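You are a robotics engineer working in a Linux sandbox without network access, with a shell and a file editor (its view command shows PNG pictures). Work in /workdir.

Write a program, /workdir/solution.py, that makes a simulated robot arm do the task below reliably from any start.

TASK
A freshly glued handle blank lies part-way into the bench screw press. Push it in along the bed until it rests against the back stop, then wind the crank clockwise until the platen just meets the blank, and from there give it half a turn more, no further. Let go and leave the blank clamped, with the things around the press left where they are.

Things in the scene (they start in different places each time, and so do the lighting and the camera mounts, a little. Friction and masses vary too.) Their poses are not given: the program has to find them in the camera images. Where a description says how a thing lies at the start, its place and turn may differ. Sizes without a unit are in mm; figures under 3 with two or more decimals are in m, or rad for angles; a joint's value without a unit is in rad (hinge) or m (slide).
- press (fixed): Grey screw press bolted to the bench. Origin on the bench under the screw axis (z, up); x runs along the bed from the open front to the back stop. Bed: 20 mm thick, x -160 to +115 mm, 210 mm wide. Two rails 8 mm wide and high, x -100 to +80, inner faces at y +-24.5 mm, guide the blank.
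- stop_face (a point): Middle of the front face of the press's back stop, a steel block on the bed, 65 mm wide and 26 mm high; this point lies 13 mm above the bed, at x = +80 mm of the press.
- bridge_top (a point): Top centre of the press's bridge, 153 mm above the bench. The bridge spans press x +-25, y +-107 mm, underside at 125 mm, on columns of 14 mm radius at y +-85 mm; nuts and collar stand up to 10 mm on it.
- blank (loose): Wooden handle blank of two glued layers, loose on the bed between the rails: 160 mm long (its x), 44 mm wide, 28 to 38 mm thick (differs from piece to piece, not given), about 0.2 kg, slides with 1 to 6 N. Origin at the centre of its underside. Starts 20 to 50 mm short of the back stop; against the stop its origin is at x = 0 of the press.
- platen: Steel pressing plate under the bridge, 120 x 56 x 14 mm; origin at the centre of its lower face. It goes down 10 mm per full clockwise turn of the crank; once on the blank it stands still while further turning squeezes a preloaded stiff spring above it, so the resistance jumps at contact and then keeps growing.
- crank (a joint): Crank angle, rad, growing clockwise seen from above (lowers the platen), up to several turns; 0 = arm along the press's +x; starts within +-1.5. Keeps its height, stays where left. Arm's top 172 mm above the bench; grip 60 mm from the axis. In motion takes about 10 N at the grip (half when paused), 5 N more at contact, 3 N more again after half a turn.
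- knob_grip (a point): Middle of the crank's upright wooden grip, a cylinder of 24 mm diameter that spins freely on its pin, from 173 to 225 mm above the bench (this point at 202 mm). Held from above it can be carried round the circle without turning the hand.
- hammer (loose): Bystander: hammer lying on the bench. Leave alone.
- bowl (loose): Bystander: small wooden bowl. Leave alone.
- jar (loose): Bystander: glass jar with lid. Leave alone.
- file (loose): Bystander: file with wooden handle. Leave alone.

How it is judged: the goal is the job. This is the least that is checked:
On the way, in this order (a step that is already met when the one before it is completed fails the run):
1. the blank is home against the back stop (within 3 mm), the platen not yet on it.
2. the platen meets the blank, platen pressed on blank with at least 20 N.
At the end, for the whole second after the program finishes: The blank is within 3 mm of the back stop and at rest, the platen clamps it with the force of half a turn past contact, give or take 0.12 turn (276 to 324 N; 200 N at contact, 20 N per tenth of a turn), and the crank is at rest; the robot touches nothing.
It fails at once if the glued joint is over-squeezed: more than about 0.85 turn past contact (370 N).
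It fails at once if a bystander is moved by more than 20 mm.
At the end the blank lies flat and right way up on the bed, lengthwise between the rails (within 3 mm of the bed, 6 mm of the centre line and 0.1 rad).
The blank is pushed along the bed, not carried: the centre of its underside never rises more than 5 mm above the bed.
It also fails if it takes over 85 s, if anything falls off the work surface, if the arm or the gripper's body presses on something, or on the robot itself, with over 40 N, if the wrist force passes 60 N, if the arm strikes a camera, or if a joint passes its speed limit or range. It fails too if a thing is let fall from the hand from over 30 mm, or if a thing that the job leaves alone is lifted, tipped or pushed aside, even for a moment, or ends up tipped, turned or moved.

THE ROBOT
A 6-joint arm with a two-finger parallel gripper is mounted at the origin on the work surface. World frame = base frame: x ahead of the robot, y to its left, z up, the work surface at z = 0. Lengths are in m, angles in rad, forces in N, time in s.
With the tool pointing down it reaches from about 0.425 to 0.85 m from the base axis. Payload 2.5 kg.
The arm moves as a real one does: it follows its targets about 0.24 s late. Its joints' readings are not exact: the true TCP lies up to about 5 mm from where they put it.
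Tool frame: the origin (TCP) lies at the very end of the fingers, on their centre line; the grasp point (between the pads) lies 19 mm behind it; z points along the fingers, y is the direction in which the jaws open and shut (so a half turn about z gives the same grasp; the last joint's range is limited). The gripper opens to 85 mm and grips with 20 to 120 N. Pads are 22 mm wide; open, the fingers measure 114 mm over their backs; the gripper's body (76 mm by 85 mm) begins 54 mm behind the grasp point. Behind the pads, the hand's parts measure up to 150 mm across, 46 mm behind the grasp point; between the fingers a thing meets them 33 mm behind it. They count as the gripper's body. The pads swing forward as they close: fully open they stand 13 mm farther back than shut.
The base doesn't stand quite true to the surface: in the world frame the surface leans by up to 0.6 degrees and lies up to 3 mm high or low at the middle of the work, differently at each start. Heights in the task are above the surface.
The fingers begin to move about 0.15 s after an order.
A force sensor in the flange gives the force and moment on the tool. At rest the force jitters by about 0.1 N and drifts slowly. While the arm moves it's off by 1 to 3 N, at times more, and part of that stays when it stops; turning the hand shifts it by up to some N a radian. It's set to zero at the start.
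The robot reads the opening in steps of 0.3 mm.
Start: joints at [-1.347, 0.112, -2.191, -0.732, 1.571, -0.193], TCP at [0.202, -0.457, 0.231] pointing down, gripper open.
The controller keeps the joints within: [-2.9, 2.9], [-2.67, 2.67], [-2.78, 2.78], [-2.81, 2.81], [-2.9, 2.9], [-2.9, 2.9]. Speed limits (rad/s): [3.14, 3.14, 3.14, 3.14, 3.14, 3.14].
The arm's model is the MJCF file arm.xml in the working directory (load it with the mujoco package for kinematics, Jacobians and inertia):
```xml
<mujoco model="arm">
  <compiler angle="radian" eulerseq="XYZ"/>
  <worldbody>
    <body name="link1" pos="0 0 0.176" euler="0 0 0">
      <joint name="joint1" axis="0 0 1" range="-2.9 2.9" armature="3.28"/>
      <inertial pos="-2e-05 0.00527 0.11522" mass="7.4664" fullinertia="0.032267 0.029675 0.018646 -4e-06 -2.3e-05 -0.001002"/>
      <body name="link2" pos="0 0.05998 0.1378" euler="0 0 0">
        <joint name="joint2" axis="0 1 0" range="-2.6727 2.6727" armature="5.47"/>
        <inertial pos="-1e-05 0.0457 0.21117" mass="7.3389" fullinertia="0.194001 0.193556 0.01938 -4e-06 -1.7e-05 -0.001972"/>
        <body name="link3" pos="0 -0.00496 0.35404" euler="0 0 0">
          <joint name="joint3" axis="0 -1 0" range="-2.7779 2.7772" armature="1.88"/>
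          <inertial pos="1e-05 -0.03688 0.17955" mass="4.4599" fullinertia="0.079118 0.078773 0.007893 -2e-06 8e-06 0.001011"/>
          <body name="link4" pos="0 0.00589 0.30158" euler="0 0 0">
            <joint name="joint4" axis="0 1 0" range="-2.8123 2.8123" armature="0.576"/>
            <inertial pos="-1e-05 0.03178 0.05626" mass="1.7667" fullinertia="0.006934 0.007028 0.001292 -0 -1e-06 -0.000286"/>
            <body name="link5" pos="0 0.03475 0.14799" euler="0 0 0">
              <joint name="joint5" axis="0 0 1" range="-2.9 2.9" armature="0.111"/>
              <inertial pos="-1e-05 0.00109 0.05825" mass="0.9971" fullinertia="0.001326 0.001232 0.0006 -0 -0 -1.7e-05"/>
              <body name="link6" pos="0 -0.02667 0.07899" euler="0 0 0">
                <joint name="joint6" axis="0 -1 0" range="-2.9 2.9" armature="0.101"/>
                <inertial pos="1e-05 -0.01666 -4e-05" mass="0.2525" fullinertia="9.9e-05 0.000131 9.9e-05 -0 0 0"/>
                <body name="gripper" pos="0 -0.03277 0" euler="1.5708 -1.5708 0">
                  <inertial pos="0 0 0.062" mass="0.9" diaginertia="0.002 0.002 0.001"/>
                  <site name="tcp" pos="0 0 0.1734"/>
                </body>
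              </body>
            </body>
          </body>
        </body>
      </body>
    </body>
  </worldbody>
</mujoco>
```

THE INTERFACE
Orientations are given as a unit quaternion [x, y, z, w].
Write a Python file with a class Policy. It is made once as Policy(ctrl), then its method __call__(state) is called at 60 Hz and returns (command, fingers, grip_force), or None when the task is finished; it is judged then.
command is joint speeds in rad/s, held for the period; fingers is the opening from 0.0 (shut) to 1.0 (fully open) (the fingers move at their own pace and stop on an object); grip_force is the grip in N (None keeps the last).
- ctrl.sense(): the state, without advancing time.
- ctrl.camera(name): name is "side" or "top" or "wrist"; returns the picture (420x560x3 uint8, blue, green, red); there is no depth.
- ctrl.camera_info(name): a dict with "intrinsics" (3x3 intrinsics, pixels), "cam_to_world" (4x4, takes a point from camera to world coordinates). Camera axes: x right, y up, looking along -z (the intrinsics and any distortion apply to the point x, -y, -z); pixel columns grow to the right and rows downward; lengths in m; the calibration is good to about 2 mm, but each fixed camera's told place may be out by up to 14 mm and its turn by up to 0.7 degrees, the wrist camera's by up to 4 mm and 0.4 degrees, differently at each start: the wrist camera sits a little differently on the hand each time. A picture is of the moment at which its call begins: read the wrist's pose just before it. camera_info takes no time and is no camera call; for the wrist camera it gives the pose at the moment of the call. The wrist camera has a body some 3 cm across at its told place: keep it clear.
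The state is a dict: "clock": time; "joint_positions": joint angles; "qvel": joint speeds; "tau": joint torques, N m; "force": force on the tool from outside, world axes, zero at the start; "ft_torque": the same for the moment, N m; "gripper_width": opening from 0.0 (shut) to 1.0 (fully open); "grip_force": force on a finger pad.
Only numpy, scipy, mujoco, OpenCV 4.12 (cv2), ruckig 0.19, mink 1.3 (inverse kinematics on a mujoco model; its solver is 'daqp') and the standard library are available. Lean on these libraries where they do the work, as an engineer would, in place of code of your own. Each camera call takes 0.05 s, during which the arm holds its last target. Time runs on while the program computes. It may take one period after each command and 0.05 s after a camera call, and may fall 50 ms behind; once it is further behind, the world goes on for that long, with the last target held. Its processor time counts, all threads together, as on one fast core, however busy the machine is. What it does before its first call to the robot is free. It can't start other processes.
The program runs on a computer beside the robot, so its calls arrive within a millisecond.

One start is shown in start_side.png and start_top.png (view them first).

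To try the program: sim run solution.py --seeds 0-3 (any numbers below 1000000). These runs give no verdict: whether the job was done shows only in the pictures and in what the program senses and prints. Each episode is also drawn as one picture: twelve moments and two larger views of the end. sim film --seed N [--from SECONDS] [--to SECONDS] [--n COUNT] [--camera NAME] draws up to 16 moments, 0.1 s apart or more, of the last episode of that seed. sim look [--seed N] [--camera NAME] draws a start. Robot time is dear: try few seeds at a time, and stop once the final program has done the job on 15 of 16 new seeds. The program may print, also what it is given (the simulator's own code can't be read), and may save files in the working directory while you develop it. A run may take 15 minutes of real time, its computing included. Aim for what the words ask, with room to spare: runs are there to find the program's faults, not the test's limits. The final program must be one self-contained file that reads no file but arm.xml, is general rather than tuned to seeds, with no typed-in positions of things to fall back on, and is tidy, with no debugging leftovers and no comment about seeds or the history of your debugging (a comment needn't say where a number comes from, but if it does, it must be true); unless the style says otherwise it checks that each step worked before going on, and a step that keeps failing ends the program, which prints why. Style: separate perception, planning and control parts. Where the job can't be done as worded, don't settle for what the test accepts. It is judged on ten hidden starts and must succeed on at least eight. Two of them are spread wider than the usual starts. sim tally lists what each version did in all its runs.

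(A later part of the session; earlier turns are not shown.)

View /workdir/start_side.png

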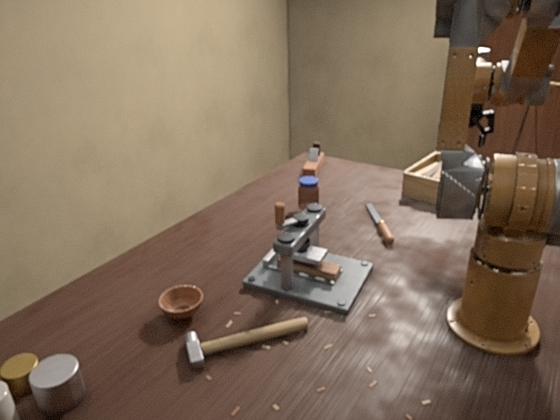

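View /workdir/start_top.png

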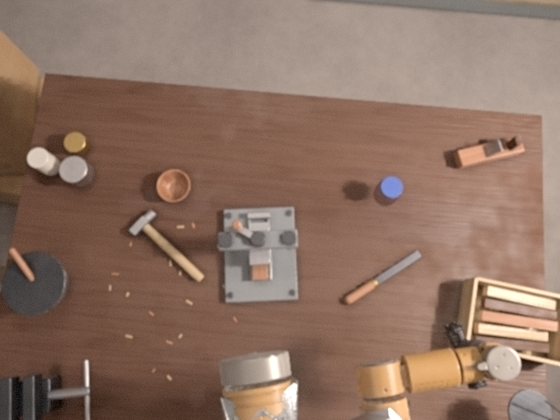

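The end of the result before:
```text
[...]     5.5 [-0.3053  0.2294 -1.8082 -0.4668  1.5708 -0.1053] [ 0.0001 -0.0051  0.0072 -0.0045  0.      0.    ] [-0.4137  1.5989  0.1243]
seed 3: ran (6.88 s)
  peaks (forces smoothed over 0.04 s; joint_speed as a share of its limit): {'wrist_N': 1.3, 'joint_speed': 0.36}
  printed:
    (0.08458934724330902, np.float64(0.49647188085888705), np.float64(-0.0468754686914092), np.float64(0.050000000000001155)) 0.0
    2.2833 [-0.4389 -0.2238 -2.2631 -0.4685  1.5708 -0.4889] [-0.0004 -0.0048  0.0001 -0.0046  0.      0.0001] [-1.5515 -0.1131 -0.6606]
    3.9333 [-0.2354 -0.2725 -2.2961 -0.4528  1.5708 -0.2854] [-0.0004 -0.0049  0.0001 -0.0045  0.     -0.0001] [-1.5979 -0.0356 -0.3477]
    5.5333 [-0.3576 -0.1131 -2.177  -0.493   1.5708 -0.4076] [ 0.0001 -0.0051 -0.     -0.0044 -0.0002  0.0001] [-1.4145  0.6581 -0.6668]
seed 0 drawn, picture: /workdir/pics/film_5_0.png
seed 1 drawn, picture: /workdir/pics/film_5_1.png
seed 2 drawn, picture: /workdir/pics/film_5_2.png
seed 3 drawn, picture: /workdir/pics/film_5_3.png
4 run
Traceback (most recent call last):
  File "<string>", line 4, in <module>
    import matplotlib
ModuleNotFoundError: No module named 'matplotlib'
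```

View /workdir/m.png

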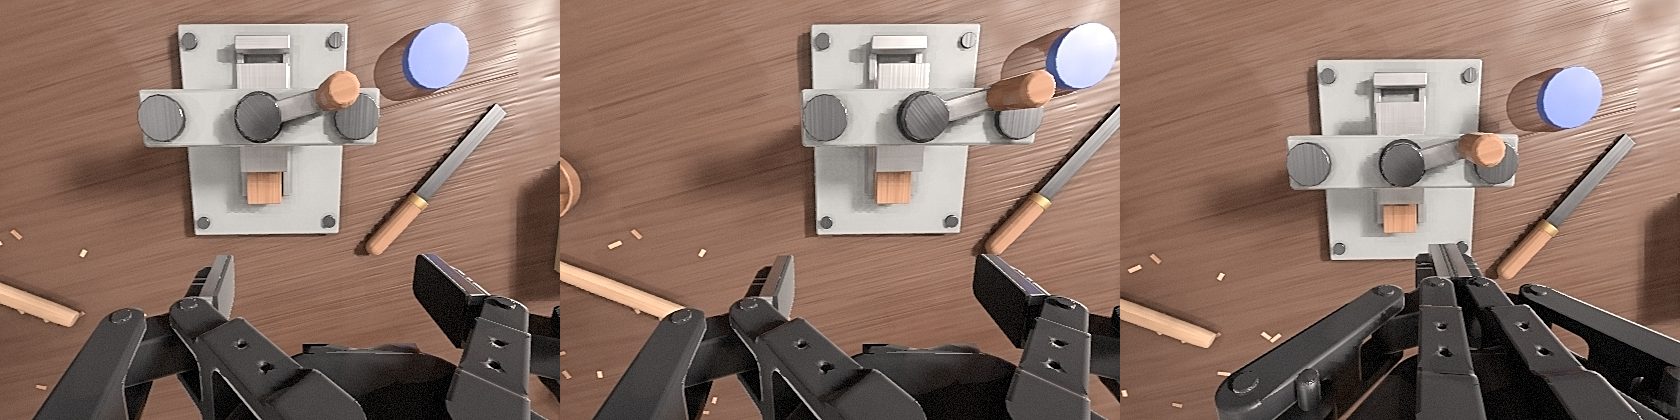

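```bash
cd /workdir; python -c "
import pickle,glob,cv2,numpy as np
np.set_printoptions(precision=4,suppress=True,linewidth=200)
d=pickle.load(open(glob.glob('data/v_*')[0],'rb'));print(d['b'])
for st,q in d['log'][:12]+d['log'][12::6]: print(st['clock'],q[:3],st['joint_positions']-q,st['force'].round(1),round(st['gripper_width'],3))
cv2.imwrite('m.png',np.hstack([cv2.resize(v[0][:280,a:a+280],None,fx=3,fy=3,interpolation=cv2.INTER_CUBIC) for v,a in zip(d['views'],(120,230))]))
"
```

View /workdir/m.png

View /workdir/pics/film_5_3.png

```text
(0.08976143598556519, np.float64(0.5678005294884899), np.float64(-0.14956658908322631), np.float64(-0.2499999999999991))
0.0 [-1.3475  0.1115 -2.191 ] [-0.  0. -0. -0.  0.  0.] [0. 0. 0.] 1.002
0.0667 [-1.3474  0.1114 -2.191 ] [-0.      0.0001 -0.0001 -0.0001 -0.      0.0001] [ 0.1  0.2 -0.1] 1.002
0.0833 [-1.3473  0.1113 -2.1908] [-0.0003  0.0003 -0.0003 -0.0002  0.      0.0003] [-0.1 -0.3  0.1] 1.002
0.1 [-1.3469  0.1109 -2.1904] [-0.0006  0.0006 -0.0006 -0.0006  0.      0.0007] [-0.  -0.1  0.1] 1.002
0.1167 [-1.3463  0.1104 -2.1899] [-0.0011  0.0012 -0.0011 -0.0011  0.      0.0012] [ 0.2 -0.  -0. ] 1.002
0.1333 [-1.3455  0.1096 -2.189 ] [-0.002   0.0019 -0.002  -0.002  -0.      0.002 ] [-0.1 -0.2  0.2] 1.002
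0.15 [-1.3443  0.1086 -2.1879] [-0.0032  0.0029 -0.0032 -0.0032  0.      0.003 ] [ 0.   0.1 -0.1] 1.002
0.1667 [-1.3428  0.1075 -2.1864] [-0.0047  0.004  -0.0046 -0.0048 -0.      0.0041] [0.2 0.1 0.1] 1.002
0.1833 [-1.3408  0.1063 -2.1848] [-0.0067  0.0052 -0.0063 -0.0067 -0.      0.0052] [0.1 0.2 0. ] 1.002
0.2 [-1.3382  0.1051 -2.1829] [-0.0092  0.0064 -0.0081 -0.0091 -0.      0.0063] [-0.3  0.1 -0.3] 1.002
0.2167 [-1.3352  0.1039 -2.1809] [-0.0123  0.0075 -0.01   -0.0117  0.      0.0075] [-0.2  0.2 -0.2] 1.002
0.2333 [-1.3315  0.1027 -2.1789] [-0.016   0.0086 -0.0119 -0.0146 -0.      0.0086] [-0.3 -0.  -0.4] 1.002
0.25 [-1.3272  0.1015 -2.1769] [-0.0203  0.0097 -0.0138 -0.0177 -0.      0.0098] [-0.2 -0.1 -0.4] 1.002
0.35 [-1.2865  0.0944 -2.1647] [-0.057   0.0142 -0.0224 -0.0362 -0.0002  0.0138] [-0.9  1.2  0.4] 1.002
0.45 [-1.2209  0.0872 -2.1524] [-0.1068  0.0161 -0.0265 -0.0461 -0.0002  0.0157] [-1.1 -0.3  0.6] 1.002
0.55 [-1.1304  0.08   -2.1402] [-0.1632  0.017  -0.0285 -0.0508 -0.0003  0.0167] [-2.1  0.  -2. ] 1.002
0.65 [-1.02    0.0729 -2.128 ] [-0.2183  0.0174 -0.0294 -0.053  -0.0003  0.0171] [-3.   1.3  0. ] 1.002
0.75 [-0.9011  0.0657 -2.1157] [-0.259   0.0176 -0.0298 -0.054  -0.0003  0.0173] [-5.8 -2.9  1.3] 1.002
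0.85 [-0.7859  0.0585 -2.1035] [-0.2768  0.0177 -0.0299 -0.0544 -0.0002  0.0174] [-2.2 -3.3  0.3] 1.002
0.95 [-0.6862  0.0514 -2.0913] [-0.2676  0.0177 -0.0301 -0.0546  0.0001  0.0174] [-4.1 -2.6 -1.9] 1.002
1.05 [-0.6106  0.0442 -2.0791] [-0.2332  0.0175 -0.0303 -0.0546  0.0002  0.0175] [-3.2  0.   0.6] 1.002
1.15 [-0.56    0.037  -2.0668] [-0.1834  0.0173 -0.0305 -0.0546  0.0003  0.0175] [-2.5  0.  -0.2] 1.002
1.25 [-0.5341  0.0299 -2.0548] [-0.1265  0.0173 -0.0306 -0.0524  0.0004  0.0174] [-4.9  0.1 -0. ] 1.002
1.35 [-0.5268  0.0245 -2.0482] [-0.0727  0.0153 -0.0252 -0.0396  0.0004  0.0158] [-5.6  1.2 -2.4] 1.002
1.45 [-0.5264  0.0242 -2.0478] [-0.0347  0.0086 -0.0144 -0.0234  0.0003  0.0096] [-5.4 -1.9 -0.2] 1.002
1.55 [-0.5264  0.0242 -2.0478] [-0.0151  0.0036 -0.0067 -0.0135  0.0001  0.0048] [-5.8 -0.6  0.2] 1.002
1.65 [-0.5264  0.0242 -2.0478] [-0.0071  0.0016 -0.0033 -0.0084  0.0001  0.0023] [-5.4 -0.8  0.2] 1.002
1.75 [-0.5264  0.0242 -2.0478] [-0.0038  0.0009 -0.0016 -0.0061  0.      0.0011] [-5.5 -1.2 -0.8] 1.002
1.85 [-0.5264  0.0242 -2.0478] [-0.0023  0.0005 -0.0009 -0.0052  0.      0.0005] [-5.5 -1.4 -0.6] 1.002
1.95 [-0.5264  0.0242 -2.0478] [-0.0014  0.0003 -0.0005 -0.0048  0.      0.0003] [-5.3 -1.5 -0.5] 1.002
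2.05 [-0.5264  0.0242 -2.0478] [-0.0008  0.0002 -0.0002 -0.0047 -0.      0.0002] [-5.6 -1.6 -0.7] 1.002
2.15 [-0.5264  0.0242 -2.0478] [-0.0004  0.0001 -0.0001 -0.0046  0.0001  0.0002] [-5.9 -1.3 -1. ] 1.002
2.3 [-0.5262  0.0242 -2.0478] [-0.0004  0.      0.     -0.0046 -0.     -0.0002] [-6.1 -1.3 -0.7] 1.002
2.4 [-0.5197  0.0242 -2.0477] [-0.0068 -0.     -0.     -0.0046 -0.     -0.0066] [-6.  -1.3 -0.7] 1.002
2.5 [-0.4959  0.0243 -2.0477] [-0.0295 -0.0001 -0.     -0.0046 -0.0001 -0.0305] [-6.3 -2.  -0.7] 1.002
2.6 [-0.4557  0.0243 -2.0477] [-0.0626 -0.0001 -0.     -0.0046 -0.0002 -0.0624] [-6.4 -3.  -0.4] 1.002
2.7 [-0.4108  0.0243 -2.0476] [-0.0879 -0.0001 -0.     -0.0046 -0.0002 -0.087 ] [-6.3 -1.7 -1.2] 1.002
2.8 [-0.3731  0.0244 -2.0476] [-0.0934 -0.0001 -0.     -0.0045 -0.0001 -0.0932] [-4.9 -2.2 -1.6] 1.002
2.9 [-0.3537  0.0244 -2.0476] [-0.075  -0.0002 -0.0001 -0.0046  0.0001 -0.0759] [-5.2 -2.5  0.4] 1.002
3.0 [-0.3494  0.0244 -2.0475] [-0.0443 -0.0003 -0.0001 -0.0046  0.0002 -0.0466] [-6.6 -3.   0.3] 1.002
3.1 [-0.3494  0.0245 -2.0475] [-0.0209 -0.0003 -0.0002 -0.0046  0.0002 -0.0235] [-5.1 -0.1  0.2] 1.002
3.2 [-0.3494  0.0245 -2.0475] [-0.0093 -0.0003 -0.0002 -0.0046  0.0002 -0.0109] [-6.2 -1.9 -0.2] 1.002
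3.3 [-0.3494  0.0245 -2.0475] [-0.0044 -0.0003 -0.0001 -0.0046  0.     -0.0048] [-5.9 -1.7 -0.3] 1.002
3.4 [-0.3494  0.0245 -2.0475] [-0.0023 -0.0003  0.0002 -0.0046  0.     -0.0021] [-6.2 -1.9  0.1] 1.002
3.5 [-0.3494  0.0245 -2.0475] [-0.0014 -0.0003  0.0001 -0.0046  0.     -0.0009] [-6.1 -1.4 -0.2] 1.002
3.6 [-0.3494  0.0245 -2.0475] [-0.0008 -0.0003  0.0001 -0.0046  0.     -0.0003] [-6.5 -1.5 -0.4] 1.002
3.7 [-0.3494  0.0245 -2.0475] [-0.0005 -0.0002  0.0001 -0.0046  0.     -0.0001] [-6.3 -1.7 -0.2] 1.002
3.8 [-0.3494  0.0245 -2.0475] [-0.0002 -0.0003  0.0002 -0.0046  0.     -0.    ] [-6.2 -1.7 -0.3] 1.002
3.95 [-0.3506  0.0256 -2.0464] [ 0.0011 -0.0014 -0.001  -0.0053  0.      0.0012] [-6.2 -1.6 -0.3] 1.002
4.05 [-0.3617  0.0367 -2.0352] [ 0.0122 -0.0125 -0.0122 -0.0072  0.      0.0124] [-6.2 -1.8 -0.5] 0.985
4.15 [-0.3893  0.0611 -2.0083] [ 0.039  -0.0357 -0.0368 -0.008   0.0002  0.0386] [-6.4 -0.8 -0.2] 0.829
4.25 [-0.424   0.0891 -1.9753] [ 0.0635 -0.0538 -0.0593 -0.0086  0.0002  0.0616] [-6.  -1.2  0.5] 0.663
4.35 [-0.4538  0.1149 -1.9464] [ 0.0714 -0.0601 -0.0674 -0.0088  0.0002  0.07  ] [-5.9 -1.6 -1.4] 0.484
4.45 [-0.4681  0.1288 -1.9321] [ 0.0568 -0.0497 -0.0546 -0.0091  0.0001  0.057 ] [-5.1 -0.4 -1.2] 0.298
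4.55 [-0.4702  0.1309 -1.93  ] [ 0.032  -0.0285 -0.0315 -0.0086 -0.0001  0.0338] [-4.7 -0.6 -1.1] 0.115
4.65 [-0.4702  0.1309 -1.93  ] [ 0.0145 -0.0129 -0.0152 -0.0067 -0.0001  0.0168] [-5.3 -1.9 -0.7] 0.0
4.75 [-0.4702  0.1309 -1.93  ] [ 0.0064 -0.0057 -0.0071 -0.0055 -0.0001  0.0077] [-6.1 -2.3  0.3] 0.0
4.85 [-0.4702  0.1309 -1.93  ] [ 0.0032 -0.0028 -0.0033 -0.005   0.      0.0034] [-5.8 -1.8 -0.5] 0.0
4.95 [-0.4702  0.1309 -1.93  ] [ 0.0018 -0.0016 -0.0015 -0.0048 -0.      0.0015] [-5.8 -1.  -0.4] 0.0
5.05 [-0.4702  0.1309 -1.93  ] [ 0.0011 -0.0009 -0.0008 -0.0047 -0.      0.0006] [-6.2 -1.2 -0.3] 0.0
5.15 [-0.4702  0.1309 -1.93  ] [ 0.0007 -0.0005 -0.0004 -0.0046  0.      0.0003] [-6.4 -1.3 -0.5] 0.0
5.25 [-0.4702  0.1309 -1.93  ] [ 0.0004 -0.0003 -0.0002 -0.0045  0.      0.0002] [-6.3 -1.7 -0.2] 0.0
5.35 [-0.4702  0.1309 -1.93  ] [ 0.0002 -0.0002 -0.0001 -0.0046  0.      0.0001] [-5.9 -1.   0.2] 0.0
```

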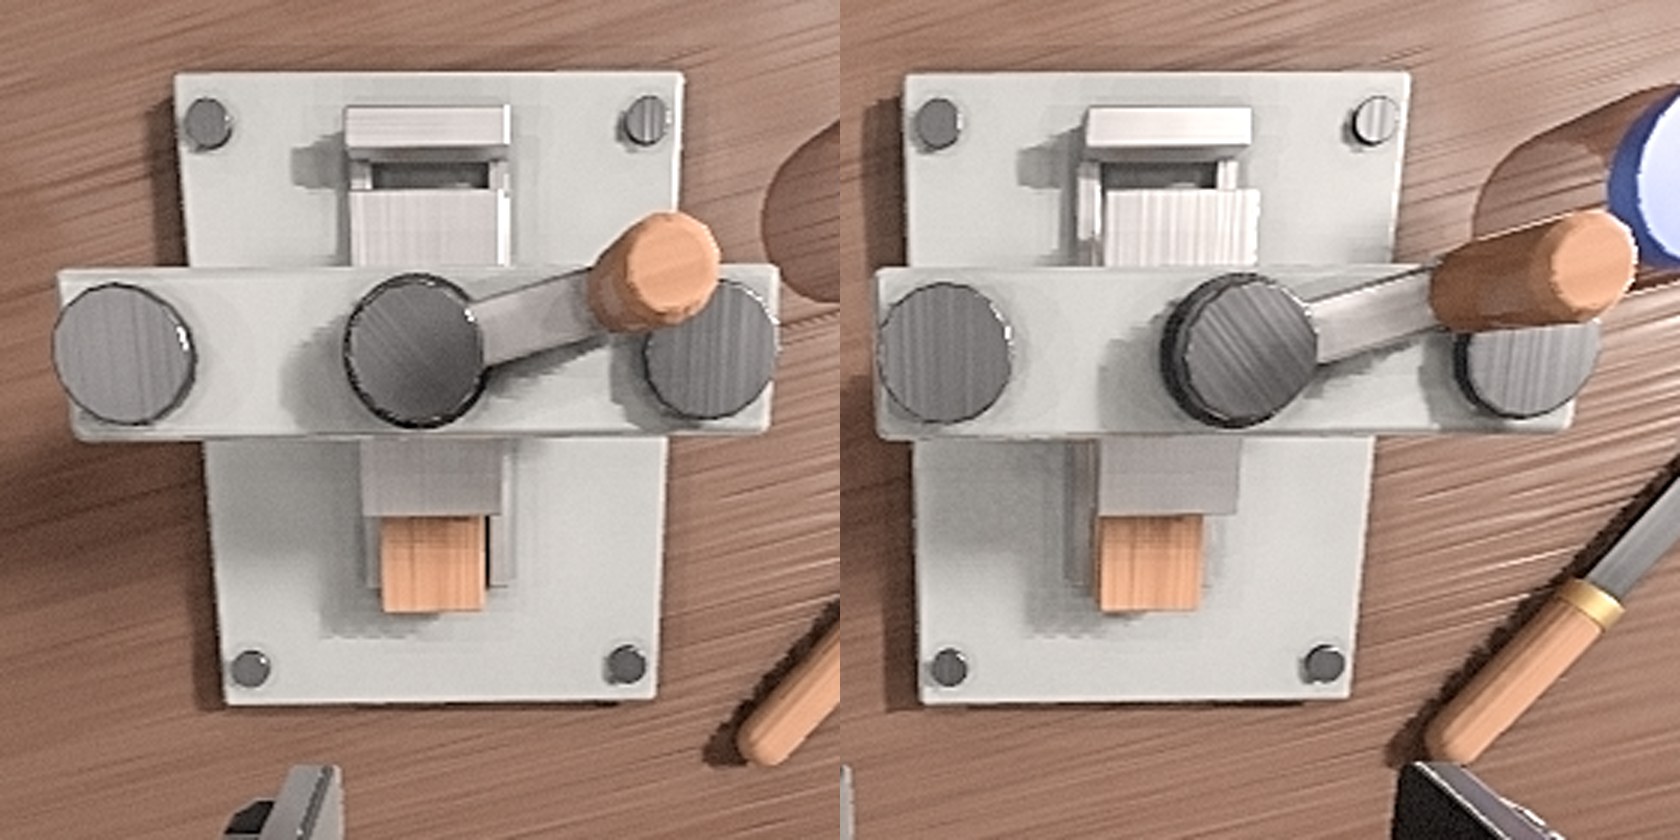

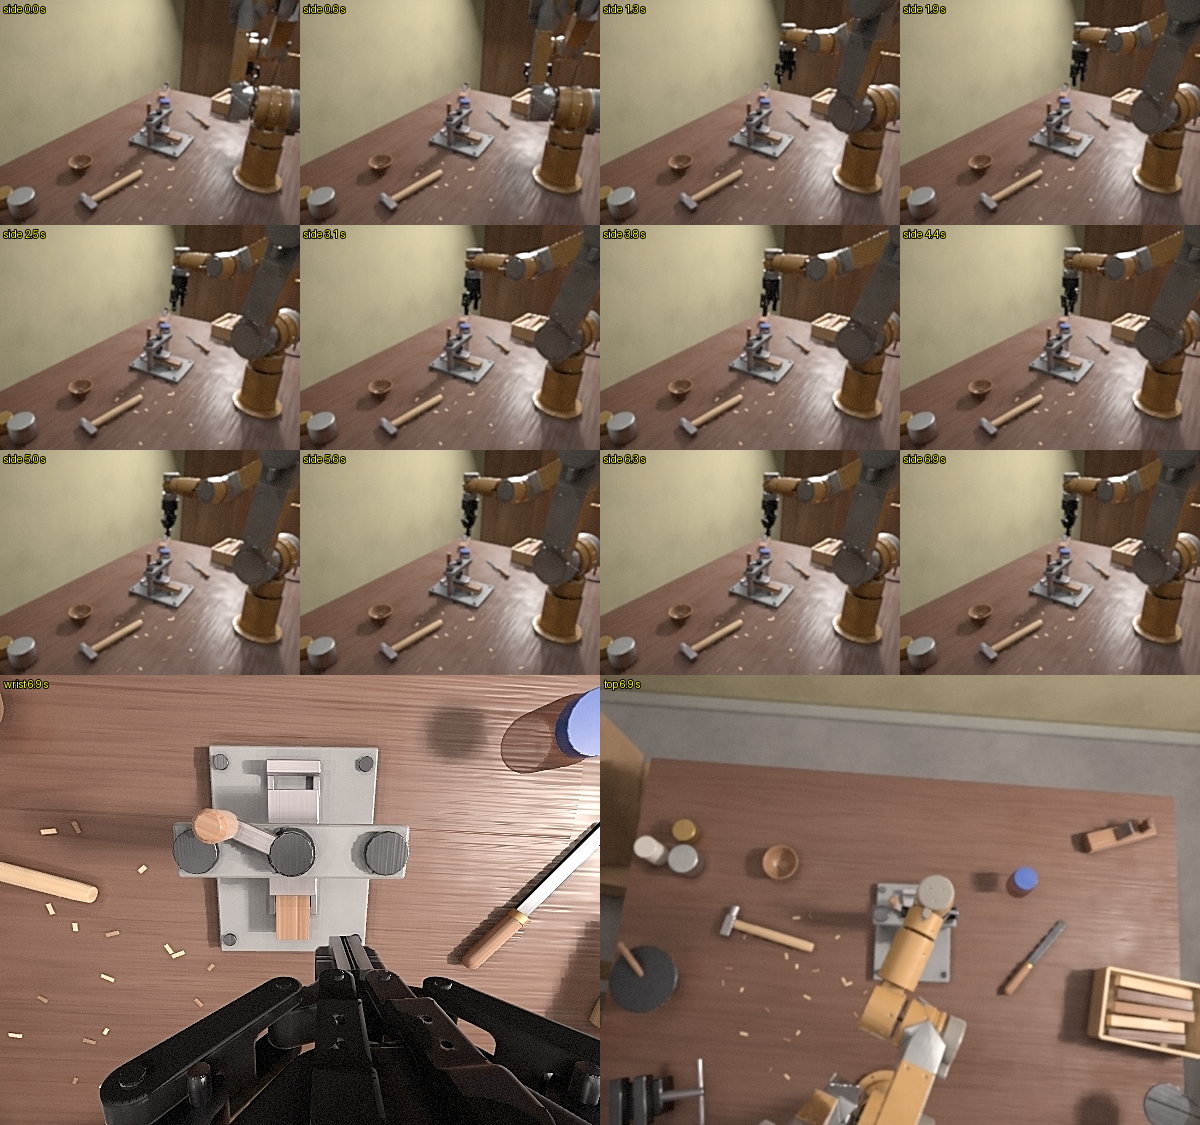

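```bash
cd /workdir; cat > solution.py <<'E'
"""Push a glued blank home in a bench screw press and clamp it half a turn past contact.

Perception  finds the press, its crank and the blank in pictures, and the platen's
            contact in the crank's resistance.
Planning    turns those into hand poses and timed paths.
Control     follows the paths and does the force-guided pushing and winding.
Policy      runs the steps in order and checks each one.

Units are m, rad, N and s. Poses are 4x4 matrices.
"""
from collections import deque
from dataclasses import dataclass, replace

import cv2
import mink
import mujoco
import numpy as np
from ruckig import InputParameter, Ruckig, Trajectory
from scipy.ndimage import gaussian_filter1d, map_coordinates
from scipy.optimize import least_squares
from scipy.spatial.transform import Rotation

DT = 1 / 60
TURN = 2 * np.pi

# The press, in its own frame.
BED_X, BED_HALF_WIDTH, BED_TOP = (-0.160, 0.115), 0.105, 0.020
BRIDGE_X, BRIDGE_HALF_WIDTH, BRIDGE_TOP = (-0.025, 0.025), 0.107, 0.153
CRANK_RADIUS = 0.060
KNOB_RADIUS, KNOB_BOTTOM, KNOB_MIDDLE, KNOB_TOP = 0.012, 0.173, 0.202, 0.225
BLANK_TOP = BED_TOP + 0.033     # for a blank of middling thickness
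BLANK_END_HOME = -0.080         # x of the blank's near end when it is against the stop

# The robot.
FULL_OPENING = 0.085
PAD_HALF_WIDTH = 0.011
GRASP_DEPTH = 0.019
WRIST_TURN_LIMIT = 2.84


class StepFailed(Exception):
    """A step could not be done; the message says why."""


def make_pose(position=(0, 0, 0), rotvec=(0, 0, 0)):
    pose = np.eye(4)
    pose[:3, :3] = Rotation.from_rotvec(rotvec).as_matrix()
    pose[:3, 3] = position
    return pose


def transform(pose, points):
    return np.asarray(points) @ pose[:3, :3].T + pose[:3, 3]


def crank_axes(angle):
    """Outward and clockwise unit vectors at a crank angle, in the press frame."""
    c, s = np.cos(angle), np.sin(angle)
    return np.array([c, -s, 0.0]), np.array([-s, -c, 0.0])


# --------------------------------------------------------------------------- perception

@dataclass
class View:
    """A picture and the camera geometry it was taken with."""
    image: np.ndarray
    intrinsics: np.ndarray
    pose: np.ndarray

    @classmethod
    def take(cls, ctrl, name):
        info = ctrl.camera_info(name)
        return cls(ctrl.camera(name).astype(np.float32),
                   np.array(info["intrinsics"]), np.array(info["cam_to_world"]))

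    def remounted(self, mount):
        return replace(self, pose=self.pose @ mount)

    def project(self, points):
        local = (points - self.pose[:3, 3]) @ self.pose[:3, :3] * (1, -1, -1)
        pixels = local @ self.intrinsics.T
        return pixels[..., :2] / pixels[..., 2:]

    def colours(self, pixels):
        """Blue, green and red at sub-pixel places, stacked on the first axis."""
        where = [pixels[..., 1], pixels[..., 0]]
        return np.array([map_coordinates(self.image[..., k], where, order=1, mode="nearest")
                         for k in range(3)])

    def woodness(self, pixels):
        """0 on grey metal, 1 on wood (bench included), whatever the brightness."""
        _, green, red = self.colours(pixels)
        return np.clip((red - green) / (red + green + 10) / 0.13, 0, 1)


def find_press_roughly(view):
    """Match a grey rectangle with wood around it to a bird's-eye map of the bench."""
    cell, reach, border = 0.006, 34, 0.025
    x, y = np.meshgrid(np.arange(0.10, 1.05, cell), np.arange(-0.65, 0.65, cell))
    wood = view.woodness(view.project(np.dstack([x, y, np.full_like(x, BED_TOP)])))
    u, v = np.meshgrid(*[np.arange(-reach, reach + 1) * cell] * 2)
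    matches = []
    for yaw in np.arange(-1.5, 1.51, 0.05):
        along, across = u * np.cos(yaw) + v * np.sin(yaw), v * np.cos(yaw) - u * np.sin(yaw)
        outside = np.maximum(abs(along) - np.ptp(BED_X) / 2, abs(across) - BED_HALF_WIDTH)
        bed, bench = outside < 0, (outside >= 0) & (outside < border)
        template = (bench / bench.sum() - bed / bed.sum()).astype(np.float32)
        _, score, _, corner = cv2.minMaxLoc(cv2.matchTemplate(wood, template, cv2.TM_CCORR))
        matches.append((score, yaw, corner[1] + reach, corner[0] + reach))
    score, yaw, row, column = max(matches)
    if score < 0.15:
        raise StepFailed("the press is not to be seen in the top picture")
    bed_centre = make_pose((x[row, column], y[row, column], 0), (0, 0, yaw))
    return bed_centre @ make_pose((-np.mean(BED_X), 0, 0))


def rectangle_edges(x_range, half_width, z, spacing):
    """Points along a level rectangle's sides, and their outward normals."""
    rows = []
    for sign, x_side in zip((-1, 1), x_range):
        rows += [(x_side, y, z, sign, 0, 0)
                 for y in np.arange(-half_width + 0.005, half_width - 0.004, spacing)]
        rows += [(x, sign * half_width, z, 0, sign, 0)
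                 for x in np.arange(x_range[0] + 0.005, x_range[1] - 0.004, spacing)]
    return np.hsplit(np.array(rows), 2)


def press_outline(view, press):
    """The points of the bed's and the bridge's edges that stand out against the bench."""
    parts = [rectangle_edges(BED_X, BED_HALF_WIDTH, BED_TOP, 0.007),
             rectangle_edges(BRIDGE_X, BRIDGE_HALF_WIDTH, BRIDGE_TOP, 0.003)]
    pixels = [view.project(transform(press, points)) for points, _ in parts]
    clear = []
    for own, other in (pixels, pixels[::-1]):
        hull = cv2.convexHull(other.astype(np.float32))
        clear += [cv2.pointPolygonTest(hull, tuple(p), True) < -6 for p in own]
    points, normals = (np.vstack(column) for column in zip(*parts))
    return points[clear], normals[clear]


def match_outline(view, press, search):
    """Look for the outline within `search` pixels of where the press pose puts it.

    Returns the model points that were found, their pixels and the edge normals there.
    """
    points, normals = press_outline(view, press)
    pixels = view.project(transform(press, points))
    outward = view.project(transform(press, points + 0.001 * normals)) - pixels
    outward /= np.linalg.norm(outward, axis=1, keepdims=True)
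    pitch = 0.25
    offsets = np.arange(-search, search + pitch, pitch)
    lines = pixels[:, None] + offsets[:, None] * outward[:, None]
    # Hue tells which edge is the right one; brightness places it more sharply.
    hue_slope = gaussian_filter1d(view.woodness(lines), 1.2 / pitch, order=1) / pitch
    near = abs(offsets - offsets[hue_slope.argmax(axis=1), None]) <= 2.5
    contrast = np.linalg.norm(gaussian_filter1d(view.colours(lines), 0.6 / pitch, order=1), axis=0)
    edges = lines[np.arange(len(lines)), (contrast * near).argmax(axis=1)]
    found = hue_slope.max(axis=1) > 0.04
    return points[found], edges[found], outward[found]


def fit_press(views, rough):
    """Fit the press's pose and the wrist camera's mounting error to wrist pictures.

    The pictures are taken with the hand turned differently, which tells the two apart.
    """
    spread = np.array([0.05, 0.05, 0.004, 0.007, 0.007, 0.2] + [0.0025] * 3 + [0.004] * 3)

    def unpack(p):
        return rough @ make_pose(p[0:3], p[3:6]), make_pose(p[6:9], p[9:12])

    def edge_errors(p, matches):
        press, mount = unpack(p)
        return np.concatenate([
            ((view.remounted(mount).project(transform(press, points)) - edges) * normals).sum(1)
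            for view, (points, edges, normals) in zip(views, matches)])

    def residuals(p, matches):
        errors = edge_errors(p, matches)
        softened = errors / (1 + errors ** 2) ** 0.35
        return np.concatenate([0.4 * softened, p / spread])

    p = np.zeros(12)
    for search in (36, 18, 8, 6):
        press, mount = unpack(p)
        matches = [match_outline(view.remounted(mount), press, search) for view in views]
        p = least_squares(residuals, p, x_scale=spread, args=(matches,), max_nfev=25).x
    agree = abs(edge_errors(p, matches)) < 1.5
    if agree.sum() < 80 * len(views) or agree.mean() < 0.65:
        raise StepFailed("the press's outline does not fit the wrist pictures")
    return unpack(p)


def find_crank_angle(views, press):
    """The crank angle at which the knob's body covers wood and its top shows a rim."""
    around = np.linspace(0, TURN, 36, endpoint=False)
    ring = np.column_stack([np.cos(around), np.sin(around), np.zeros_like(around)])
    body = np.vstack([ring * KNOB_RADIUS * share + (0, 0, z) for share in (0.5, 0.9)
                      for z in np.linspace(KNOB_BOTTOM + 0.004, KNOB_TOP - 0.002, 4)])
    inner, outer = (ring * (KNOB_RADIUS + d) + (0, 0, KNOB_TOP - 0.001) for d in (-0.0015, 0.0015))
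    angles = np.arange(-2.0, 2.0, 0.01)
    feet = CRANK_RADIUS * np.array([crank_axes(a)[0] for a in angles])[:, None]
    wood, rim = [], []
    for view in views:
        on_body, inside, outside = (view.project(transform(press, feet + shape))
                                    for shape in (body, inner, outer))
        wood.append(view.woodness(on_body).mean(axis=1))
        contrast = np.linalg.norm(view.colours(inside) - view.colours(outside), axis=0)
        rim.append(np.minimum(contrast / 80, 1).mean(axis=1))
    wood, rim = np.mean(wood, axis=0), np.mean(rim, axis=0)
    best = np.argmax(2 * wood + rim)
    if wood[best] < 0.55 or rim[best] < 0.3:
        raise StepFailed("the crank's knob is not to be seen")
    return angles[best]


def find_blank_end(views, press):
    """The press x of the blank's near end: where grey bed gives way to wood."""
    pitch = 0.0005
    x, y = np.meshgrid(np.arange(-0.156, -0.066, pitch), np.linspace(-0.014, 0.014, 15))
    strip = transform(press, np.dstack([x, y, np.full_like(x, BLANK_TOP)]))
    wood = np.mean([view.woodness(view.project(strip)).mean(axis=0) for view in views], axis=0)
    slope = gaussian_filter1d(wood, 0.0015 / pitch, order=1) / pitch
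    if slope.max() < 40:
        raise StepFailed("the blank is not to be seen on the bed")
    return x[0, slope.argmax()]


class ContactDetector:
    """Finds the jump in the crank's resistance where the platen meets the blank."""
    BEFORE, AFTER = 1.5, 1.0    # crank travel compared on either side of a jump
    LEAST_BEFORE = 0.3
    LEAST_JUMP = 3.0

    def __init__(self):
        self.angles, self.forces = [], []

    def add(self, angle, force):
        if not self.angles or angle > self.angles[-1]:
            self.angles.append(angle)
            self.forces.append(force)

    def contact_angle(self):
        """The angle of the greatest jump so far, or None if there has been none."""
        if not self.angles:
            return None
        angles = np.array(self.angles)
        at = np.flatnonzero((angles > angles[0] + self.LEAST_BEFORE)
                            & (angles < angles[-1] - self.AFTER))
        if not at.size:
            return None
        total = np.concatenate([[0], np.cumsum(self.forces)])
        first = np.searchsorted(angles, angles[at] - self.BEFORE)
        last = np.searchsorted(angles, angles[at] + self.AFTER)
        jumps = (total[last] - total[at]) / (last - at) - (total[at] - total[first]) / (at - first)
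        return angles[at[jumps.argmax()]] if jumps.max() > self.LEAST_JUMP else None


# ----------------------------------------------------------------------------- planning

class Kinematics:
    def __init__(self):
        model = mujoco.MjModel.from_xml_path("arm.xml")
        self.configuration = mink.Configuration(model)
        self.task = mink.FrameTask("tcp", "site", position_cost=1.0, orientation_cost=0.2)
        self.limits = [mink.ConfigurationLimit(model, min_distance_from_limits=0.03),
                       mink.VelocityLimit(model, {model.joint(k).name: 0.3 for k in range(6)})]

    def forward(self, joints):
        self.configuration.update(joints)
        return self.configuration.get_transform_frame_to_world("tcp", "site").as_matrix()

    def inverse(self, pose, guess):
        self.configuration.update(guess)
        self.task.set_target(mink.SE3.from_matrix(pose))
        for _ in range(60):
            step = mink.solve_ik(self.configuration, [self.task], 1.0, "daqp",
                                 damping=1e-6, limits=self.limits)
            self.configuration.integrate_inplace(step, 1.0)
            if np.linalg.norm(self.task.compute_error(self.configuration)) < 1e-4:
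                return self.configuration.q.copy()
        raise StepFailed(f"the arm cannot reach {pose[:3, 3].round(3)}")


def timed_path(start, goal, speed, acceleration):
    """Jerk-limited motion from rest to rest, one point per control period."""
    count = len(start)
    request, trajectory = InputParameter(count), Trajectory(count)
    request.current_position, request.target_position = list(start), list(goal)
    request.max_velocity = list(np.broadcast_to(speed, count))
    request.max_acceleration = list(np.broadcast_to(acceleration, count))
    request.max_jerk = [6 * a for a in request.max_acceleration]
    Ruckig(count).calculate(request, trajectory)
    for t in np.arange(DT, trajectory.duration + DT, DT):
        yield np.array(trajectory.at_time(min(t, trajectory.duration))[0])


def straight_path(start, goal, speed):
    """Poses along a straight line, turning evenly on the way."""
    shift = goal[:3, 3] - start[:3, 3]
    turn = Rotation.from_matrix(start[:3, :3].T @ goal[:3, :3]).as_rotvec()
    length = max(np.linalg.norm(shift), 0.15 * np.linalg.norm(turn), 1e-6)
    for (done,) in timed_path([0.0], [length], speed, 0.6):
        yield make_pose(shift * done / length) @ start @ make_pose(rotvec=turn * done / length)


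class Planner:
    """Hand poses for each step, given the press's pose."""
    CLEAR_HEIGHT = 0.275        # fingertips pass over the knob
    CAMERA_HEIGHT = 0.435       # the whole bed shows beyond the fingers
    PUSH_HEIGHT = BED_TOP + 0.016

    def __init__(self, kinematics, press):
        self.kinematics, self.press = kinematics, press

    def hand(self, position, yaw=0.0, lean=0.0):
        """Fingers down at a point of the press, with the wrist leaning towards its +x."""
        return (self.press @ make_pose(position, (0, lean, 0))
                @ make_pose(rotvec=(0, 0, yaw)) @ make_pose(rotvec=(np.pi, 0, 0)))

    def joints_for(self, pose, yaw, guess):
        """Joints for a pose, with the last joint wound the way that `yaw` says."""
        bearing = np.arctan2(pose[1, 3], pose[0, 3])
        heading = np.arctan2(self.press[1, 0], self.press[0, 0]) + yaw
        wrist = np.clip(bearing - heading, -WRIST_TURN_LIMIT, WRIST_TURN_LIMIT)
        return self.kinematics.inverse(pose, np.array([bearing, *guess[1:5], wrist]))

    def look(self, yaw, camera_in_hand):
        """The hand pose that holds the wrist camera over the middle of the bed."""
        camera = (np.mean(BED_X) + 0.012 * np.cos(yaw), 0.012 * np.sin(yaw), self.CAMERA_HEIGHT)
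        return self.hand(camera, yaw) @ make_pose(-camera_in_hand)

    def push_yaw(self, guess):
        """As near a half turn as the last joint allows: the camera then misses the bridge."""
        poses = [self.push(x, 0.0, height) for x in (-0.14, BLANK_END_HOME)
                 for height in (self.PUSH_HEIGHT, self.CLEAR_HEIGHT)]
        wrist = [self.joints_for(pose, 0.0, guess)[5] for pose in poses]
        widest = max(min(wrist) + WRIST_TURN_LIMIT, max(wrist) - WRIST_TURN_LIMIT, key=abs)
        return np.clip(widest, -np.pi, np.pi)

    def push(self, x, yaw, height=PUSH_HEIGHT):
        """Shut fingers with their leading side at press x.

        The hand stands upright by the platen. Nearer the robot it leans, so that the wrist
        stays out and the elbow does not fold to its limit.
        """
        lean = np.interp(x, (-0.145, BLANK_END_HOME - 0.008), (0.26, 0.0))
        return self.hand((x - PAD_HALF_WIDTH - 0.02 * lean, 0, height), yaw, lean)

    def over_knob(self, angle, height=KNOB_MIDDLE - GRASP_DEPTH + 0.001):
        return self.hand(CRANK_RADIUS * crank_axes(angle)[0] + (0, 0, height))


# ------------------------------------------------------------------------------ control

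class Arm:
    """Basic motions. Each is a generator that yields joint speeds, one per period."""
    JOINT_SPEED = np.array([1.2, 1.2, 1.2, 1.2, 1.2, 2.2])
    JOINT_ACCELERATION = np.array([2.5, 2.5, 2.5, 2.5, 2.5, 6.0])
    FORCE_LIMIT = 42.0

    def __init__(self, kinematics):
        self.kinematics = kinematics
        self.state = self.target = None
        self.opening, self.grip = 1.0, 20.0
        self.readings = deque(maxlen=18)
        self.force_zero = np.zeros(3)

    def update(self, state):
        self.state = state
        self.readings.append(np.array(state["force"]))
        if self.target is None:
            self.target = np.array(state["joint_positions"])

    def pose(self):
        return self.kinematics.forward(self.state["joint_positions"])

    def target_pose(self):
        return self.kinematics.forward(self.target)

    def force(self):
        return np.mean(list(self.readings)[-3:], axis=0) - self.force_zero

    def width(self):
        return self.state["gripper_width"] * FULL_OPENING

    def step_joints(self, joints):
        speeds = (joints - self.target) / DT
        speeds /= max(1.0, abs(speeds).max() / 2.5)
        self.target = self.target + speeds * DT
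        return speeds

    def step_pose(self, pose, guarded=True):
        if guarded and np.linalg.norm(self.force()) > self.FORCE_LIMIT:
            raise StepFailed("the hand met too great a force")
        return self.step_joints(self.kinematics.inverse(pose, self.target))

    def hold(self, seconds):
        for _ in range(round(seconds / DT)):
            yield np.zeros(6)

    def settle(self):
        """Come to rest in free air, and take the joint and force readings as the new zero."""
        yield from self.hold(0.9)
        self.target = np.array(self.state["joint_positions"])
        self.force_zero = np.mean(self.readings, axis=0)

    def move_joints(self, goal):
        for joints in timed_path(self.target, goal, self.JOINT_SPEED, self.JOINT_ACCELERATION):
            yield self.step_joints(joints)

    def move_straight(self, goal, speed, until=lambda: False, guarded=True):
        """Returns whether `until` cut the move short."""
        for pose in straight_path(self.target_pose(), goal, speed):
            if until():
                return True
            yield self.step_pose(pose, guarded)
        return False


class Pusher:
    """Slides the blank along the bed with the shut fingers until the stop pushes back."""
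    STOP_FORCE = 13.0
    SLOW_ZONE = 0.007

    def __init__(self, arm, planner, yaw):
        self.arm, self.planner, self.yaw = arm, planner, yaw

    def resistance(self):
        return -self.arm.force() @ self.planner.press[:3, 0]

    def push(self, blank_end):
        """Push and withdraw upwards. Returns whether the stop was felt."""
        arm, planner, yaw = self.arm, self.planner, self.yaw
        start = min(blank_end, BLANK_END_HOME) - 0.010
        arm.opening, arm.grip = 0.0, 40.0
        above = planner.push(start, yaw, planner.CLEAR_HEIGHT)
        yield from arm.move_joints(planner.joints_for(above, yaw, arm.target))
        yield from arm.move_straight(planner.push(start, yaw, BLANK_TOP + 0.018), 0.25)
        yield from arm.settle()
        if (yield from arm.move_straight(planner.push(start, yaw), 0.03,
                                         until=lambda: arm.force()[2] > 10)):
            raise StepFailed("the fingers met something on the way down behind the blank")
        yield from arm.move_straight(planner.push(BLANK_END_HOME - self.SLOW_ZONE, yaw), 0.02,
                                     until=lambda: self.resistance() > self.STOP_FORCE)
        felt = yield from arm.move_straight(planner.push(BLANK_END_HOME + self.SLOW_ZONE, yaw), 0.003,
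                                            until=lambda: self.resistance() > self.STOP_FORCE)
        back = make_pose(-0.010 * planner.press[:3, 0]) @ arm.target_pose()
        yield from arm.move_straight(back, 0.05, guarded=False)
        rise = make_pose((0, 0, planner.CLEAR_HEIGHT - planner.PUSH_HEIGHT))
        yield from arm.move_straight(rise @ back, 0.25)
        return felt


class Winder:
    """Carries the knob round a circle whose centre and radius give way to side loads."""
    SPEED, ACCELERATION = 1.0, 3.0
    GIVE = 0.00012              # m/s for each N of side load
    GRIP = 90.0
    MOST_TURNS = 6

    def __init__(self, arm, planner, angle):
        self.arm, self.planner = arm, planner
        self.to_press = np.linalg.inv(planner.press)
        self.angle, self.radius = angle, CRANK_RADIUS
        hand = transform(self.to_press, planner.over_knob(angle)[:3, 3])
        self.centre = hand - CRANK_RADIUS * crank_axes(angle)[0]

    def force(self):
        return self.to_press[:3, :3] @ self.arm.force()

    def measured_angle(self):
        x, y, _ = transform(self.to_press, self.arm.pose()[:3, 3]) - self.centre
        return self.angle + (np.arctan2(-y, x) - self.angle + np.pi) % TURN - np.pi

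    def holds_knob(self):
        return abs(self.arm.width() - 2 * KNOB_RADIUS) < 0.005 and self.arm.state["grip_force"] > 5

    def step(self):
        place = self.centre + self.radius * crank_axes(self.angle)[0]
        return self.arm.step_pose(self.planner.hand(place))

    def grasp(self):
        """Close gently, letting the knob centre the hand, then tighten."""
        arm = self.arm
        arm.grip = 20.0
        for arm.opening in np.linspace(arm.opening, 0.018 / FULL_OPENING, 70):
            self.centre += 2 * self.GIVE * DT * self.force()
            yield self.step()
        arm.opening = 0.0
        for arm.grip in np.minimum(np.linspace(20.0, 1.5 * self.GRIP, 50), self.GRIP):
            self.centre += self.GIVE * DT * self.force()
            yield self.step()

    def wind(self):
        """Wind to half a turn past contact. Returns the angle of contact."""
        detector, start, speed = ContactDetector(), self.angle, 0.0
        while True:
            if not self.holds_knob():
                raise StepFailed("the knob slipped out of the fingers")
            angle, force = self.measured_angle(), self.force()
            outward, onward = crank_axes(angle)
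            if angle > start + 0.3:
                detector.add(angle, -force @ onward)
            contact = detector.contact_angle()
            goal = start + self.MOST_TURNS * TURN if contact is None else contact + TURN / 2
            left = goal - self.angle
            if left < 0.002:
                break
            speed = min(self.SPEED, speed + self.ACCELERATION * DT,
                        np.sqrt(2 * self.ACCELERATION * left))
            self.angle += speed * DT
            give = self.GIVE * DT * force
            self.centre += (give @ outward) * outward + (0, 0, give[2])
            self.radius += 0.4 * (give @ outward)
            yield self.step()
        yield from self.arm.hold(0.7)
        if contact is None:
            raise StepFailed("the platen was never felt to meet the blank")
        return contact


# ---------------------------------------------------------------------------------- job

class Policy:
    ATTEMPTS = 2
    KNOB_OPENING = 0.046 / FULL_OPENING

    def __init__(self, ctrl):
        cv2.setNumThreads(1)
        self.ctrl = ctrl
        self.kinematics = Kinematics()
        self.arm = Arm(self.kinematics)
        self.planner = None
        self.mount = np.eye(4)
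        self.steps = self.run()

    def __call__(self, state):
        self.arm.update(state)
        speeds = next(self.steps, None)
        return None if speeds is None else (speeds, float(self.arm.opening), float(self.arm.grip))

    def run(self):
        try:
            blank_end, crank = yield from self.survey()
            yield from self.push_blank_home(blank_end)
            winder = yield from self.take_knob(crank)
            yield from self.clamp(winder)
            yield from self.let_go()
            yield from self.arm.hold(0.4)
            if np.linalg.norm(self.arm.force()) > 8:
                raise StepFailed("the hand is not free after letting go")
            print("Done: the blank is clamped and the hand is clear.")
        except StepFailed as failure:
            print(f"Stopped: {failure}.")
            yield from self.back_away()

    def look(self, yaw):
        """Take a wrist picture from above the bed."""
        arm, planner = self.arm, self.planner
        camera = np.array(self.ctrl.camera_info("wrist")["cam_to_world"])[:3, 3]
        pose = planner.look(yaw, transform(np.linalg.inv(arm.pose()), camera))
        arm.opening = 1.0
        yield from arm.move_joints(planner.joints_for(pose, yaw, arm.target))
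        yield from arm.settle()
        return View.take(self.ctrl, "wrist")

    def survey(self):
        """Locate the press. Returns the x of the blank's near end and the crank angle."""
        for attempt in range(self.ATTEMPTS):
            try:
                rough = find_press_roughly(View.take(self.ctrl, "top"))
                self.planner = Planner(self.kinematics, rough)
                widest = self.planner.push_yaw(self.arm.target)
                views = []
                for share in (0.0, 0.45, 0.9):
                    views.append((yield from self.look(widest * (share - 0.2 * attempt))))
                press, self.mount = fit_press(views, rough)
                self.planner = Planner(self.kinematics, press)
                views = [view.remounted(self.mount) for view in views]
                return find_blank_end(views, press), find_crank_angle(views, press)
            except StepFailed:
                if attempt == self.ATTEMPTS - 1:
                    raise

    def push_blank_home(self, blank_end):
        """Push until the stop is felt and the blank is seen to be against it."""
        pusher = Pusher(self.arm, self.planner, self.planner.push_yaw(self.arm.target))
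        for _ in range(self.ATTEMPTS):
            felt = yield from pusher.push(blank_end)
            view = (yield from self.look(0.0)).remounted(self.mount)
            blank_end = find_blank_end([view], self.planner.press)
            gap = BLANK_END_HOME - blank_end
            outcome = f"stop {'felt' if felt else 'not felt'}, gap seen {1000 * gap:.1f} mm"
            if felt and abs(gap) < 0.003:
                print(f"The blank is home: {outcome}.")
                return
        raise StepFailed(f"the blank would not go home ({outcome})")

    def take_knob(self, crank):
        arm, planner = self.arm, self.planner
        for _ in range(self.ATTEMPTS):
            arm.opening = self.KNOB_OPENING
            yield from arm.move_straight(planner.over_knob(crank, KNOB_TOP + 0.020), 0.2)
            yield from arm.settle()
            if not (yield from arm.move_straight(planner.over_knob(crank), 0.05,
                                                 until=lambda: arm.force()[2] > 10)):
                yield from arm.settle()
                winder = Winder(arm, planner, crank)
                yield from winder.grasp()
                if winder.holds_knob():
                    return winder
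            yield from self.let_go()
            view = (yield from self.look(0.0)).remounted(self.mount)
            crank = find_crank_angle([view], planner.press)
        raise StepFailed("the knob could not be gripped")

    def clamp(self, winder):
        start = winder.angle
        contact = yield from winder.wind()
        past = (winder.measured_angle() - contact) / TURN
        print(f"Contact after {(contact - start) / TURN:.2f} turns; wound {past:.2f} turn more.")
        if abs(past - 0.5) > 0.06:
            raise StepFailed("the crank did not stop half a turn past contact")

    def let_go(self):
        """Open the fingers and lift them above the knob."""
        arm = self.arm
        arm.opening, arm.grip = self.KNOB_OPENING, 20.0
        yield from arm.hold(0.8)
        if arm.width() < 2 * KNOB_RADIUS + 0.010:
            raise StepFailed("the fingers did not open")
        yield from self.lift()

    def lift(self):
        pose = self.arm.pose()
        pose[2, 3] = max(pose[2, 3], Planner.CLEAR_HEIGHT)
        yield from self.arm.move_straight(pose, 0.15, guarded=False)

    def back_away(self):
        """After a failure, leave the hand clear of the press if that can be done."""
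        try:
            yield from self.let_go() if self.arm.width() > KNOB_RADIUS else self.lift()
            yield from self.arm.hold(0.5)
        except StepFailed as failure:
            print(f"Could not back away: {failure}.")
E
cat > devtail.py <<'E'

import pickle
_P=Policy; _REC=dict(views=[],log=[],wind=[],fit=[])
_take=View.take.__func__
def _t(cls,c,n):
    v=_take(cls,c,n); _REC['views'].append((n,v.image.astype('u1'),v.intrinsics,v.pose,c.sense()['joint_positions'])); return v
View.take=classmethod(_t)
_st=Winder.step
def _s(self):
    a=self.measured_angle(); o,t=crank_axes(a); f=self.to_press[:3,:3]@(self.arm.readings[-1]-self.arm.force_zero)
    _REC['wind'].append([self.arm.state['clock'],self.angle,a,-f@t,f@o,f[2],*self.centre,self.radius,self.arm.width(),self.arm.state['grip_force']]); return _st(self)
Winder.step=_s
class Policy(_P):
    def __call__(s,st):
        r=_P.__call__(s,st); _REC['log'].append((st,s.arm.target.copy(),s.arm.force_zero.copy()))
        if r is None:
            _REC['press']=s.planner.press; _REC['mount']=s.mount
            p=s.planner.press; n='data/r_%d_%d.pkl'%(round(p[0,3]*200)*5,round(p[1,3]*200)*5)
            q=np.array([l[0]['joint_positions'] for l in _REC['log']])
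            print(n,'press',p[:3,3].round(4),Rotation.from_matrix(p[:3,:3]).as_rotvec().round(3),'mount',s.mount[:3,3].round(4),'maxq',abs(q).max(0).round(2))
            pickle.dump(_REC,open(n,'wb'))
        return r
E
cat > t.py <<'E'
from solution import *
import pickle,glob,time
np.set_printoptions(precision=4,suppress=True,linewidth=200)
d=pickle.load(open(glob.glob('data/v_*')[0],'rb'))
mk=lambda im,i,*_:View(im.astype('f4'),i['intrinsics'],i['cam_to_world'])
r=find_press_roughly(mk(*d['top'])); V=[mk(*v) for v in d['views']]
k=Kinematics()
for v in d['views']: print((np.linalg.inv(k.forward(v[2]['joint_positions']))@v[1]['cam_to_world'])[:3,3])
t=time.time();p,m=fit_press(V,r);print(time.time()-t,r,p,m,sep='\n')
V=[v.remounted(m) for v in V]
print([find_crank_angle([v],p) for v in V],[find_blank_end([v],p) for v in V])
for v in V:
    pts,e,n=match_outline(v,p,6); er=((v.project(transform(p,pts))-e)*n).sum(1); b=pts[:,2]>.1; print(len(er),np.median(abs(er)),np.median(er[b]),np.median(er[~b]))
q0=np.array([-1.347,.112,-2.191,-.732,1.571,-.193])
for x,y,a in [(.46,0,0),(.48,0,.3),(.5,-.05,.05),(.5,.15,-.4),(.5,-.15,.4),(.55,0,-.17),(.68,.2,0)]:
    P=Planner(k,make_pose((x,y,0),(0,0,a)))
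    try:
        w=P.push_yaw(q0); print(x,y,a,round(w,2),[P.joints_for(P.push(e,w),w,q0)[[2,3,5]].round(2) for e in(-.145,-.09)],P.joints_for(P.look(.9*w,np.array([.065,-.022,-.1435])),.9*w,q0)[5])
    except StepFailed as e: print(x,y,a,e)
E
python t.py
```

```text
[ 0.065  -0.0222 -0.1435]
[ 0.065  -0.0222 -0.1434]
[ 0.065  -0.0222 -0.1435]
0.1279740333557129
[[ 0.9689  0.2474  0.      0.5658]
 [-0.2474  0.9689  0.     -0.1456]
 [ 0.      0.      1.      0.    ]
 [ 0.      0.      0.      1.    ]]
[[ 0.9704  0.2416 -0.0004  0.5605]
 [-0.2416  0.9703 -0.0074 -0.1492]
 [-0.0014  0.0073  1.      0.0013]
 [ 0.      0.      0.      1.    ]]
[[ 1.      0.0024 -0.002  -0.    ]
 [-0.0024  1.     -0.0005  0.0001]
 [ 0.002   0.0005  1.     -0.0005]
 [ 0.      0.      0.      1.    ]]
[np.float64(1.3100000000000032), np.float64(1.3100000000000032), np.float64(1.3100000000000032)] [np.float64(-0.10749999999999996), np.float64(-0.10649999999999996), np.float64(-0.10699999999999996)]
168 0.2499999999999989 0.2499999999999995 0.0
155 0.2500000000000002 0.7500000000000031 0.0
165 0.24999999999999772 0.0 0.0
0.46 0 0 the arm cannot reach [0.304 0.    0.036]
0.48 0 0.3 -3.14 [array([-2.71, -1.52,  2.53]), array([-2.7 , -1.97,  2.52])] 2.4167169604896293
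0.5 -0.05 0.05 -3.14 [array([-2.64, -1.38,  2.73]), array([-2.64, -1.86,  2.72])] 2.5696674219501783
0.5 0.15 -0.4 3.14 [array([-2.49, -1.28, -2.54]), array([-2.48, -1.67, -2.52])] -2.343925018944728
0.5 -0.15 0.4 -3.14 [array([-2.49, -1.46,  2.11]), array([-2.48, -1.67,  2.1 ])] 2.031412409688238
0.55 0 -0.17 -2.85 [array([-2.47, -1.18,  2.84]), array([-2.48, -1.65,  2.84])] 2.641716796279334
0.68 0.2 0 3.01 [array([-1.89, -0.79, -2.84]), array([-1.91, -1.17, -2.84])] -2.569240420902949
```

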